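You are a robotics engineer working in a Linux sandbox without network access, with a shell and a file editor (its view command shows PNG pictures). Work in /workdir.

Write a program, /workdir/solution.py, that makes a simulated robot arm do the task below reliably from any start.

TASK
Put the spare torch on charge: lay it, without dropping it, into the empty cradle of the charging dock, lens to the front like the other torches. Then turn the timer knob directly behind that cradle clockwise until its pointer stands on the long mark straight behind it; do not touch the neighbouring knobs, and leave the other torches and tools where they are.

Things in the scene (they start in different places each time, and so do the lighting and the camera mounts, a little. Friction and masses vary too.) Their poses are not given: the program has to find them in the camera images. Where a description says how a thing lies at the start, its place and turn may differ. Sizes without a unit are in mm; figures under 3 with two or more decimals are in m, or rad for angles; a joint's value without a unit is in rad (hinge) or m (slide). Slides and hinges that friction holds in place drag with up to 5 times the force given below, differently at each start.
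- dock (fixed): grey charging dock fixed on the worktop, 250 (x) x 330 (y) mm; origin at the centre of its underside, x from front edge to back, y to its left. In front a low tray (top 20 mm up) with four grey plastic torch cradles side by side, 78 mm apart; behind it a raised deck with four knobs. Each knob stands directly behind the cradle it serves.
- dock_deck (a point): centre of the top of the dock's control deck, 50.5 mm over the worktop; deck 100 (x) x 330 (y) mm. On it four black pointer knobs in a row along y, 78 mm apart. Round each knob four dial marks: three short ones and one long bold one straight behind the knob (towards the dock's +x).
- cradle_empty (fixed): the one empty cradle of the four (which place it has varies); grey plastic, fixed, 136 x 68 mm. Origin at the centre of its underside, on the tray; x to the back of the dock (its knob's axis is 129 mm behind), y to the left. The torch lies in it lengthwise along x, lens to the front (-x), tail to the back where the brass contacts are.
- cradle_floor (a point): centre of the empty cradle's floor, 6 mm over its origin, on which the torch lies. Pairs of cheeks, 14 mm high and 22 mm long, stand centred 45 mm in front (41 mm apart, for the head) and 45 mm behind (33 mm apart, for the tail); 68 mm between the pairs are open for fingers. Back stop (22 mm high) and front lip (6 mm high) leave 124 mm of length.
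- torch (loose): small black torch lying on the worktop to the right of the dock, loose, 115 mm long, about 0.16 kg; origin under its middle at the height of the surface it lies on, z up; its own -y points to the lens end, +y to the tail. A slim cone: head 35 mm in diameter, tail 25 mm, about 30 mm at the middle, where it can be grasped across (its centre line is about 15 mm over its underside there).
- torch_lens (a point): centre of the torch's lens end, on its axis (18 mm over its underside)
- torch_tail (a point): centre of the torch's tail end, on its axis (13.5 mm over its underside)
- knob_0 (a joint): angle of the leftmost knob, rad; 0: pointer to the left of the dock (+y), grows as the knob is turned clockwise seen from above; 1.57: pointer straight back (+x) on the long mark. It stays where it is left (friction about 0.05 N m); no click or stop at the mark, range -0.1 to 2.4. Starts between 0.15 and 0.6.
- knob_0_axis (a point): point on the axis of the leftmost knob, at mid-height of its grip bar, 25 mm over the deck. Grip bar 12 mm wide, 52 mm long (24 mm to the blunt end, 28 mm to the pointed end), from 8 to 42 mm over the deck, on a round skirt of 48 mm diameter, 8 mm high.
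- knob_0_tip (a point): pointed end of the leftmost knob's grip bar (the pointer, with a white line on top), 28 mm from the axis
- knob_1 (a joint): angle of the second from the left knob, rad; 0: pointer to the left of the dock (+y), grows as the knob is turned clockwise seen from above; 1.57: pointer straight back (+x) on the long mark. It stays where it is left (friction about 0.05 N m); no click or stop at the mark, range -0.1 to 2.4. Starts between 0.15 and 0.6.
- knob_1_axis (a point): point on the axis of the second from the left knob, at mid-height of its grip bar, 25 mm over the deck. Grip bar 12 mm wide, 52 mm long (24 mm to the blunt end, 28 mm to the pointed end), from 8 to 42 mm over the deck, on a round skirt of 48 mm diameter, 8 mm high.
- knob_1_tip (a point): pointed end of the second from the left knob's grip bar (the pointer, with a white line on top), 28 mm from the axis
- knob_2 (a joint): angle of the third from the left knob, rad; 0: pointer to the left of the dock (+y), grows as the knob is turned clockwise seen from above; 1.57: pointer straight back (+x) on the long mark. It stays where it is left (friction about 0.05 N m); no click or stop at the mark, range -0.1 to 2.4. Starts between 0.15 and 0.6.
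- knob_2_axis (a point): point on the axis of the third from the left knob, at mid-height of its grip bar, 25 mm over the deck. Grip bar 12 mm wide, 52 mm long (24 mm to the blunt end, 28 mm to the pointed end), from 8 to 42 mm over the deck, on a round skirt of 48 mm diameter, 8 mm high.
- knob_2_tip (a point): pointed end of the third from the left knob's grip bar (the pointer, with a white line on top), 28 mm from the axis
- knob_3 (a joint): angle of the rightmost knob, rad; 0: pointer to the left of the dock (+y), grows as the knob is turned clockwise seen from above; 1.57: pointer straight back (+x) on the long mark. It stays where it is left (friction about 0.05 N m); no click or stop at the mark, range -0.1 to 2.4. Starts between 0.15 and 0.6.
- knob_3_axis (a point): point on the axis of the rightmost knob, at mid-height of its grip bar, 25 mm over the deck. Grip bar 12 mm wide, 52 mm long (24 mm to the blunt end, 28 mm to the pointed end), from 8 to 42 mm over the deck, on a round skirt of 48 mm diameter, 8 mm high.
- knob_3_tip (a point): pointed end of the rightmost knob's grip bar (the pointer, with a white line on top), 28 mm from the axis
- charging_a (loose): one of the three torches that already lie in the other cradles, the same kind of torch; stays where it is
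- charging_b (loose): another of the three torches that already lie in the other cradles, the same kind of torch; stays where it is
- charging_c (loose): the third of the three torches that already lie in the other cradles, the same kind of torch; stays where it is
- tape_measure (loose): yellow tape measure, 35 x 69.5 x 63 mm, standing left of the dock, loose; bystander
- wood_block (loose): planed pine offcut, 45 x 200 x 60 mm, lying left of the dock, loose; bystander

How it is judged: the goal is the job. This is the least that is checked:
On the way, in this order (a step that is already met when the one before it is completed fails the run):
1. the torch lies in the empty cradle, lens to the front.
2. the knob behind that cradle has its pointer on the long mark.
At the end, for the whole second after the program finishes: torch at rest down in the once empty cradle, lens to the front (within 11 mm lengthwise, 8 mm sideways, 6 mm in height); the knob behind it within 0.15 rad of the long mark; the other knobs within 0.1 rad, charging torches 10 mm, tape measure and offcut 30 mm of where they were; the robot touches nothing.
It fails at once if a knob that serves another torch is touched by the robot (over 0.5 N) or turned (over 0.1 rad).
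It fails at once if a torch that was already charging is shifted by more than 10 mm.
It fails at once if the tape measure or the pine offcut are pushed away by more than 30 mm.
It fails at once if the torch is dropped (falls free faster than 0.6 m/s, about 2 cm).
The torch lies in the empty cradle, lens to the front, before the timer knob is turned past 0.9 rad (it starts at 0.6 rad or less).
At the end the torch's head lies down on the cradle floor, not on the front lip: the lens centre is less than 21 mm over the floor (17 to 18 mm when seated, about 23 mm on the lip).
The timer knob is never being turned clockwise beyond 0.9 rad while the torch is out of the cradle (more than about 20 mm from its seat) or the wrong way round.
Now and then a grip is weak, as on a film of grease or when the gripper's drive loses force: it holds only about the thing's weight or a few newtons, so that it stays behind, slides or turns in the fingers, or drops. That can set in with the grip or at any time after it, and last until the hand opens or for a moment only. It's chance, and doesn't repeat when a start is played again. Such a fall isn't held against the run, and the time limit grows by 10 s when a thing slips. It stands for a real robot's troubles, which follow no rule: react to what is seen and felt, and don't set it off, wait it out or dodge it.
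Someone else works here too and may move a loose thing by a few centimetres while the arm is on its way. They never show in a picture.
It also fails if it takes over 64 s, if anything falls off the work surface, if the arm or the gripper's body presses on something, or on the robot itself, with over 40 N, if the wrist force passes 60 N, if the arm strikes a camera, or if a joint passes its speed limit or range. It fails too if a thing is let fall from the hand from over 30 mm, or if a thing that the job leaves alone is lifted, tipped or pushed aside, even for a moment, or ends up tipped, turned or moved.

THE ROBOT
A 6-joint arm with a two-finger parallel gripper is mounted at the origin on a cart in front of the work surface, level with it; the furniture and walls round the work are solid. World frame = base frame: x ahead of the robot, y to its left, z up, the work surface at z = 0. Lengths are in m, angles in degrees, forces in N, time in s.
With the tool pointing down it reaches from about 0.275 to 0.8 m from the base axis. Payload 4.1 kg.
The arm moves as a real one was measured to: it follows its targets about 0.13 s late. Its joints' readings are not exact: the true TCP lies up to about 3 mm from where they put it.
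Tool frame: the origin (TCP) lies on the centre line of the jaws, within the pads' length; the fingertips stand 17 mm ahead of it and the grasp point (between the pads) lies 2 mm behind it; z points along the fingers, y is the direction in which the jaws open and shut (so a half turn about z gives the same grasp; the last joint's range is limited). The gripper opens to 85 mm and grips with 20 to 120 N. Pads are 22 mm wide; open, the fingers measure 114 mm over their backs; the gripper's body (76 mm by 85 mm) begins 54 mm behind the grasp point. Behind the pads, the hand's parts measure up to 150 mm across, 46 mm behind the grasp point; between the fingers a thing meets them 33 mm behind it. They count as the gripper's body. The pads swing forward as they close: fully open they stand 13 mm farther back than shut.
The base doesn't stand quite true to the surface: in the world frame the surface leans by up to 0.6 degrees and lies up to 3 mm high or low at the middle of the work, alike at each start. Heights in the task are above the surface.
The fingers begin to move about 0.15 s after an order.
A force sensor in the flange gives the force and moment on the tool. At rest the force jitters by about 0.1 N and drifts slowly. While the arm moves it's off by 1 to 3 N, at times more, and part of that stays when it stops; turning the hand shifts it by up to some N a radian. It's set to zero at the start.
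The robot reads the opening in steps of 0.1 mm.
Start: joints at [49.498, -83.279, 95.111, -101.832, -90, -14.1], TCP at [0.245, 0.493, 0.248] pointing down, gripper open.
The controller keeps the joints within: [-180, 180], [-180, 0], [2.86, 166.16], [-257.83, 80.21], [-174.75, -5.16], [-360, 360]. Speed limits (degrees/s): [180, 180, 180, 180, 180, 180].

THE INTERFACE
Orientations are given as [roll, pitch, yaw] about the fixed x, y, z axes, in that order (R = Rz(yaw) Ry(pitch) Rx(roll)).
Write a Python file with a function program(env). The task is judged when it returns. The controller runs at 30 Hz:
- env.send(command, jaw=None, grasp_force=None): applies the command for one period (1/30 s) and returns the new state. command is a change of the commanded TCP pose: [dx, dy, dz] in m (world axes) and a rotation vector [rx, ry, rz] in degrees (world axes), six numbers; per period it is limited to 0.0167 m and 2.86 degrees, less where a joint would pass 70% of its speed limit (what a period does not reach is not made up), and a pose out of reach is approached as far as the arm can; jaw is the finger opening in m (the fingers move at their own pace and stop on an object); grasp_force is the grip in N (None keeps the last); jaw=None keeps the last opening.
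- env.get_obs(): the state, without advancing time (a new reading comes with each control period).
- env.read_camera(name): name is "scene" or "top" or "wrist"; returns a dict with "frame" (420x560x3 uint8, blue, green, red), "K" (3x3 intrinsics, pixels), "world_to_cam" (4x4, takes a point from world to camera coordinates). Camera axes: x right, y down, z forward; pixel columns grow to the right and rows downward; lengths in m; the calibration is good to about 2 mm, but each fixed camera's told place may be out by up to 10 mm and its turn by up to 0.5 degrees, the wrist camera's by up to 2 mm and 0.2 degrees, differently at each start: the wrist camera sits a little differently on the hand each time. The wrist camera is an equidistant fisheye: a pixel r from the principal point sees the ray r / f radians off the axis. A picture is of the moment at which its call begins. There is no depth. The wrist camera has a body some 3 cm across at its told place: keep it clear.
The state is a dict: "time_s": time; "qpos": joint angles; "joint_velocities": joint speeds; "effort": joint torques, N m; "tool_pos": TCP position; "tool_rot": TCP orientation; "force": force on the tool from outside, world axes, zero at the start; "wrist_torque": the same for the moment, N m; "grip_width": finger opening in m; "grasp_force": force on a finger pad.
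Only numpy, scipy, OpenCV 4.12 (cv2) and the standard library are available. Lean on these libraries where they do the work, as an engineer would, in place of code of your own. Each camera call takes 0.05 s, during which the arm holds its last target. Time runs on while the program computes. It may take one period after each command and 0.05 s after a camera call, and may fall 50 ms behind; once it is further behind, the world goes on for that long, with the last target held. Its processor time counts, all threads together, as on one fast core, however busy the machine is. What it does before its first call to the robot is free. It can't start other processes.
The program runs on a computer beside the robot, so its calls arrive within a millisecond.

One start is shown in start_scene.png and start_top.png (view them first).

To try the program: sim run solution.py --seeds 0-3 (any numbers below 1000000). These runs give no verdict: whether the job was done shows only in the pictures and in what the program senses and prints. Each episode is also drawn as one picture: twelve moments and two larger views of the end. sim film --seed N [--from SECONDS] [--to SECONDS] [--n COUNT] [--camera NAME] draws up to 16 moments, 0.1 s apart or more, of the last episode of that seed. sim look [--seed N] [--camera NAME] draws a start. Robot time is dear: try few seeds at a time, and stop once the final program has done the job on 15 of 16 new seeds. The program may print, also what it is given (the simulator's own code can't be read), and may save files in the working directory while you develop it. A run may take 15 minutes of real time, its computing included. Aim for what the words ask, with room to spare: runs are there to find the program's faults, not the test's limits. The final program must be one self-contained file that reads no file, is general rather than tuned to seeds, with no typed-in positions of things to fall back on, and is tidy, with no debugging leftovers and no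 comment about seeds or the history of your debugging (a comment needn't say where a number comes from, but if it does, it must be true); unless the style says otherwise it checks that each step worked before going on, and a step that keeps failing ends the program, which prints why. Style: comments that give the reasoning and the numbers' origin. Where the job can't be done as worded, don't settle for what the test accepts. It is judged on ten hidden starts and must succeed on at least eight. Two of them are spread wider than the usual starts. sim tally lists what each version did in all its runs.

View /workdir/start_scene.png

View /workdir/start_top.png

```bash
cd /workdir; ls -la; sim --help; sim run --help; sim look --help; sim film --help; nproc; python3 -c "import cv2,scipy,numpy;print(cv2.__version__,scipy.__version__,numpy.__version__)"
```

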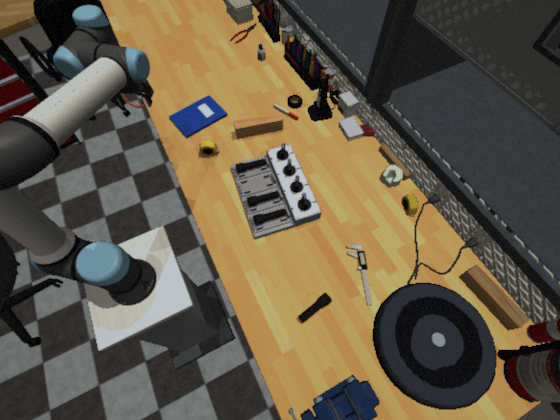

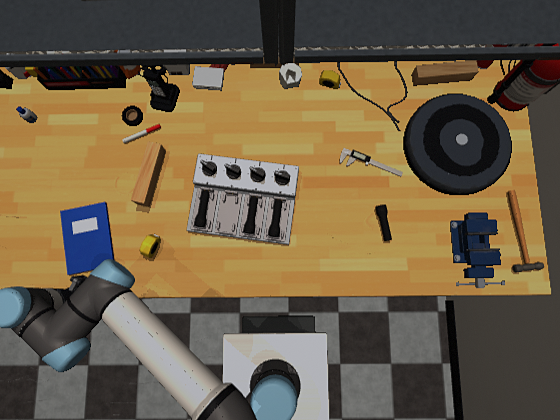

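```text
total 712
drwxr-xr-x  3 agent agent   4096 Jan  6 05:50 .
drwxr-xr-x 23 root  root    4096 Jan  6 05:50 ..
drwxr-xr-x  2 agent agent   4096 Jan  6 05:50 pics
-rw-r--r--  1 agent agent 401727 Jan  1  1970 start_scene.png
-rw-r--r--  1 agent agent 310896 Jan  1  1970 start_top.png
usage: sim [-h] {run,look,film,tally} ...

positional arguments:
  {run,look,film,tally}

options:
  -h, --help            show this help message and exit
usage: sim run [-h] [--seeds SEEDS] [--film] program

positional arguments:
  program

options:
  -h, --help     show this help message and exit
  --seeds SEEDS
  --film
usage: sim look [-h] [--seed SEED] [--camera CAMERA]

options:
  -h, --help       show this help message and exit
  --seed SEED
  --camera CAMERA
usage: sim film [-h] [--seed SEED] [--from START] [--to STOP] [--n N]
                [--camera CAMERA]

options:
  -h, --help       show this help message and exit
  --seed SEED
  --from START
  --to STOP
  --n N
  --camera CAMERA
4
4.12.0 1.16.1 2.3.5
```

```bash
cd /workdir; for s in 0 1 2 3 4 5; do sim look --seed $s --camera top; done; sim look --seed 0 --camera wrist; sim look --seed 0; ls -la pics; sim tally
```

```text
picture: /workdir/pics/look_1.png
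picture: /workdir/pics/look_2.png
picture: /workdir/pics/look_3.png
picture: /workdir/pics/look_4.png
picture: /workdir/pics/look_5.png
picture: /workdir/pics/look_6.png
picture: /workdir/pics/look_7.png
picture: /workdir/pics/look_8.png
total 2624
drwxr-xr-x 2 agent agent   4096 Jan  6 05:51 .
drwxr-xr-x 3 agent agent   4096 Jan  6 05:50 ..
-rw-r--r-- 1 agent agent 314672 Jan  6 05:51 look_1.png
-rw-r--r-- 1 agent agent 313478 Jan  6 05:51 look_2.png
-rw-r--r-- 1 agent agent 320994 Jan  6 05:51 look_3.png
-rw-r--r-- 1 agent agent 314712 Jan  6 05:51 look_4.png
-rw-r--r-- 1 agent agent 321290 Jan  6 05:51 look_5.png
-rw-r--r-- 1 agent agent 315479 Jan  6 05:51 look_6.png
-rw-r--r-- 1 agent agent 379794 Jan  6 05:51 look_7.png
-rw-r--r-- 1 agent agent 383447 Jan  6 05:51 look_8.png
no runs yet
```

```bash
cd /workdir; python3 -c "
import cv2,numpy as np
I=[cv2.imread(f'pics/look_{i}.png') for i in range(1,9)]
print([i.shape for i in I])
cv2.imwrite('m.png',np.vstack([np.hstack(I[0:3]),np.hstack(I[3:6])]))
"
```

View /workdir/m.png

View /workdir/pics/look_7.png

```text
[(420, 560, 3), (420, 560, 3), (420, 560, 3), (420, 560, 3), (420, 560, 3), (420, 560, 3), (420, 560, 3), (420, 560, 3)]
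```

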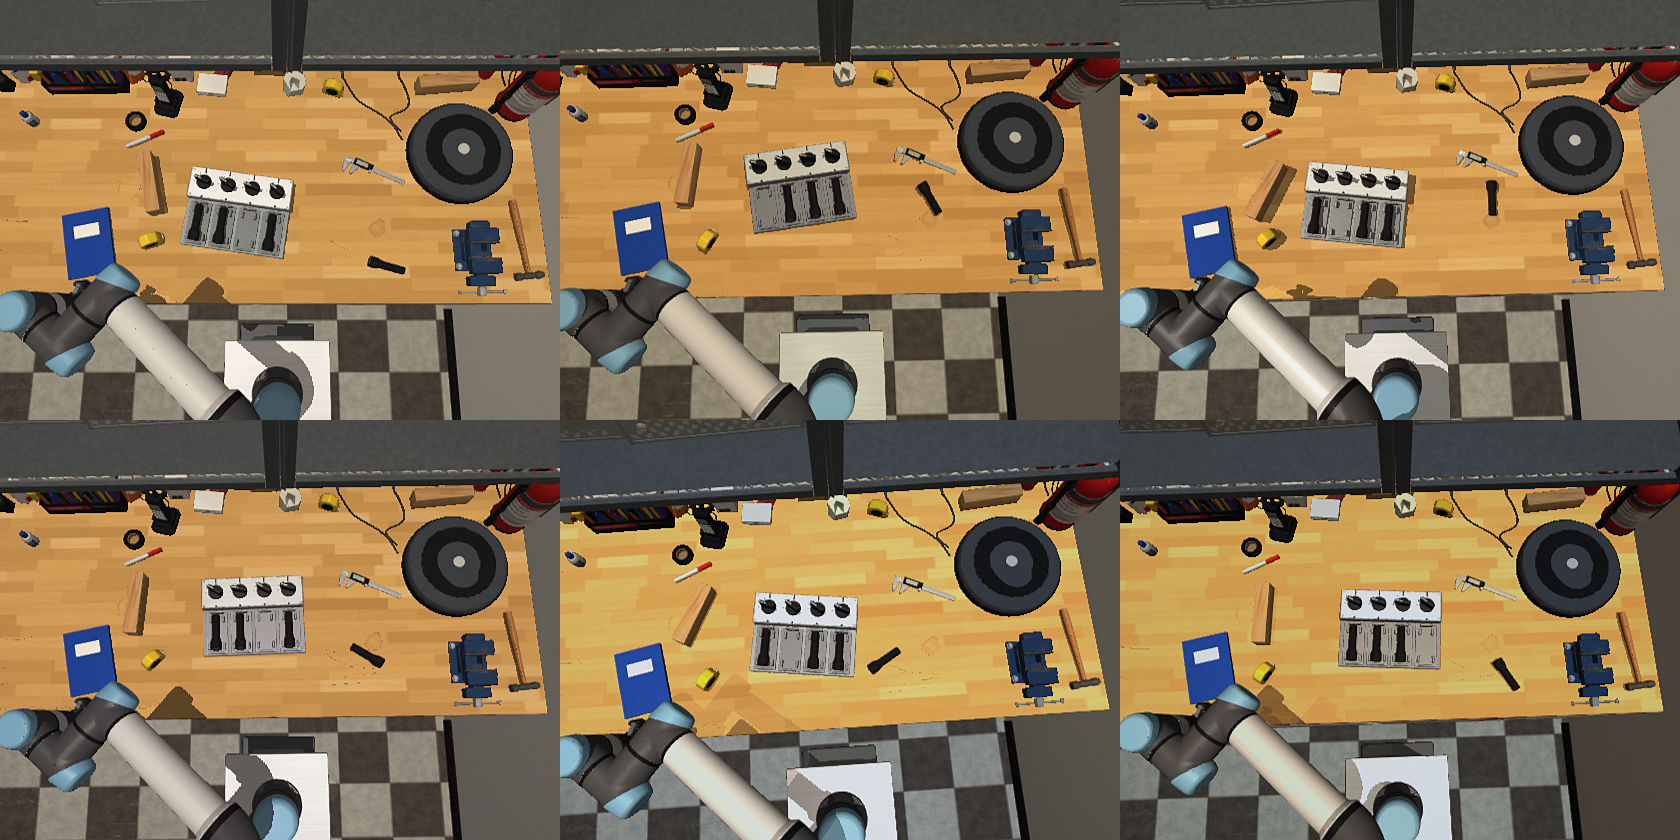

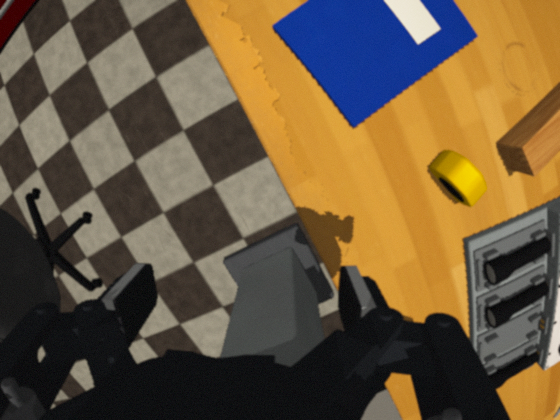

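```bash
cd /workdir; mkdir -p d; cat > probe.py <<'E'
import numpy as np, pickle, cv2
from scipy.spatial.transform import Rotation as Rot
def program(env):
    np.set_printoptions(precision=4,suppress=True)
    s=env.get_obs(); print(s)
    out={}
    for n in ['top','scene','wrist']:
        c=env.read_camera(n); out[n]=c; print(n,c.keys(),c['K'],np.linalg.inv(c['world_to_cam']))
    T=np.eye(4); T[:3,:3]=Rot.from_euler('xyz',s['tool_rot'],degrees=True).as_matrix(); T[:3,3]=s['tool_pos']
    print(np.linalg.inv(T)@np.linalg.inv(out['wrist']['world_to_cam']))
    pickle.dump((s,out),open('/workdir/d/p0.pkl','wb'))
E
sim run probe.py --seeds 0; ls d pics
```

```text
seed 0: ran (1.45 s)
  peaks (forces smoothed over 0.04 s; joint_speed as a share of its limit): {'wrist_N': 0.02, 'joint_speed': 0.0}
  printed:
    {'time_s': 0.0, 'qpos': array([  49.4974,  -83.2794,   95.1115, -101.8316,  -90.0002,  -14.1009]), 'joint_velocities': array([ 0.0767, -0.0592, -0.1832, -0.0468, -0.1598,  0.0053]), 'effort': array([ -0.1081, -27.8855, -22.7017,  -2.5235,  -0.0028,   0.0015]), 'tool_pos': array([0.2445, 0.4926, 0.2483]), 'tool_rot': array([179.9999,   0.0005,  63.5983]), 'force': array([0., 0., 0.]), 'wrist_torque': array([-0.    , -0.0006,  0.0004]), 'grasp_force': 0.0, 'grip_width': 0.085396}
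    top dict_keys(['frame', 'K', 'world_to_cam']) [[427.3263   0.     277.5869]
     [  0.     427.3263 213.8209]
     [  0.       0.       1.    ]] [[-0.0072 -0.9788  0.2048  0.2659]
     [-1.      0.0067 -0.0031  0.0012]
     [ 0.0017 -0.2048 -0.9788  1.3605]
     [ 0.      0.      0.      1.    ]]
    scene dict_keys(['frame', 'K', 'world_to_cam']) [[314.7526   0.     279.9921]
     [  0.     314.7526 212.1464]
     [  0.       0.       1.    ]] [[ 0.919  -0.3548  0.1716  0.3204]
     [-0.3935 -0.8     0.4529 -0.5118]
     [-0.0234 -0.4838 -0.8749  1.0046]
     [ 0.      0.      0.      1.    ]]
    wrist dict_keys(['frame', 'K', 'world_to_cam']) [[325.1923   0.     284.2421]
     [  0.     325.1923 211.5626]
     [  0.       0.       1.    ]] [[ 0.8964 -0.4265 -0.1205  0.291 ]
     [-0.4432 -0.8623 -0.2449  0.5465]
     [ 0.0005  0.2729 -0.962   0.3749]
     [ 0.      0.      0.      1.    ]]
    [[ 0.0016 -0.962  -0.2729  0.0689]
     [ 1.      0.0014  0.0009  0.0177]
     [-0.0005 -0.2729  0.962  -0.1266]
     [ 0.      0.      0.      1.    ]]
1 run
d:
p0.pkl

pics:
look_1.png
look_2.png
look_3.png
look_4.png
look_5.png
look_6.png
look_7.png
look_8.png
```

```bash
cd /workdir; cat > lib.py <<'E'
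import numpy as np, cv2
from scipy.spatial.transform import Rotation as Rot
class View:
    def __init__(s, shot, fisheye):
        s.img=shot['frame']; s.K=np.asarray(shot['K']); s.T=np.asarray(shot['world_to_cam']); s.fisheye=fisheye
        s.eye=-s.T[:3,:3].T@s.T[:3,3]
    def project(s,P):
        p=np.asarray(P)@s.T[:3,:3].T+s.T[:3,3]
        if s.fisheye:
            r=np.maximum(np.hypot(p[...,0],p[...,1]),1e-9); k=np.arctan2(r,p[...,2])/r
        else: k=1/p[...,2]
        return np.stack([s.K[0,0]*k*p[...,0]+s.K[0,2], s.K[1,1]*k*p[...,1]+s.K[1,2]],-1)
    def plan(s,x0,x1,y0,y1,z,res):
        X,Y=np.meshgrid(np.arange(x0,x1,res),np.arange(y0,y1,res),indexing='ij')
        uv=s.project(np.stack([X,Y,np.full_like(X,z)],-1)).astype(np.float32)
        return cv2.remap(s.img,uv[...,0],uv[...,1],cv2.INTER_LINEAR,borderMode=cv2.BORDER_REPLICATE)
def coarse(v):
    res=.003; x0,y0=.25,-.65
    g=v.plan(x0,.95,y0,.5,.06,res).min(2).astype(np.float32)
    k=np.mgrid[-13:14,-13:14]*res; r=np.hypot(*k)
    disc=(r<.019)*1.; ring=((r>.031)&(r<.039))*1.
    R=cv2.filter2D(g,-1,(ring/ring.sum()-disc/disc.sum()).astype(np.float32))
    best=(-1,)
    for yaw in np.radians(np.arange(-45,46,1.5)):
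        S=np.min([cv2.warpAffine(R,np.float32([[1,0,-o*np.cos(yaw)/res],[0,1,o*np.sin(yaw)/res]]),R.shape[::-1]) for o in (.117,.039,-.039,-.117)],0)
        _,m,_,(j,i)=cv2.minMaxLoc(S)
        if m>best[0]: best=(m,x0+i*res,y0+j*res,yaw)
    red=v.plan(x0,.95,y0,.5,.015,res)[...,2]
    n,L,st,c=cv2.connectedComponentsWithStats((red<70).astype(np.uint8))
    out=[]
    for i in range(1,n):
        if not 250<st[i,4]<600: continue
        p=np.argwhere(L==i)*res+[x0,y0]; m=p.mean(0); w,V=np.linalg.eigh(np.cov(p.T)); a=V[:,1]
        sz=np.sqrt(12*w)
        if .1<sz[1]<.14 and sz[0]<.045 and m[1]<best[2]-.17:
            t=(p-m)@a
            if (t**3).mean()>0: a=-a
            out.append((m,a,sz))
    return best,out
E
python3 -c "
from lib import *
import pickle,time
s,o=pickle.load(open('d/p0.pkl','rb'))
v=View(o['top'],False);t=time.time();print(coarse(v),time.time()-t)
cv2.imwrite('m.png',v.plan(.2,1.05,-.8,.6,0,.001)[::-1,::-1])
"
```

View /workdir/m.png

```text
((180.68450927734375, 0.625, 0.11499999999999999, np.float64(-0.15707963267948966)), [(array([ 0.38016404, -0.33843533]), array([0.28723654, 0.95785968]), array([0.02569164, 0.11863076]))]) 0.22022128105163574
```

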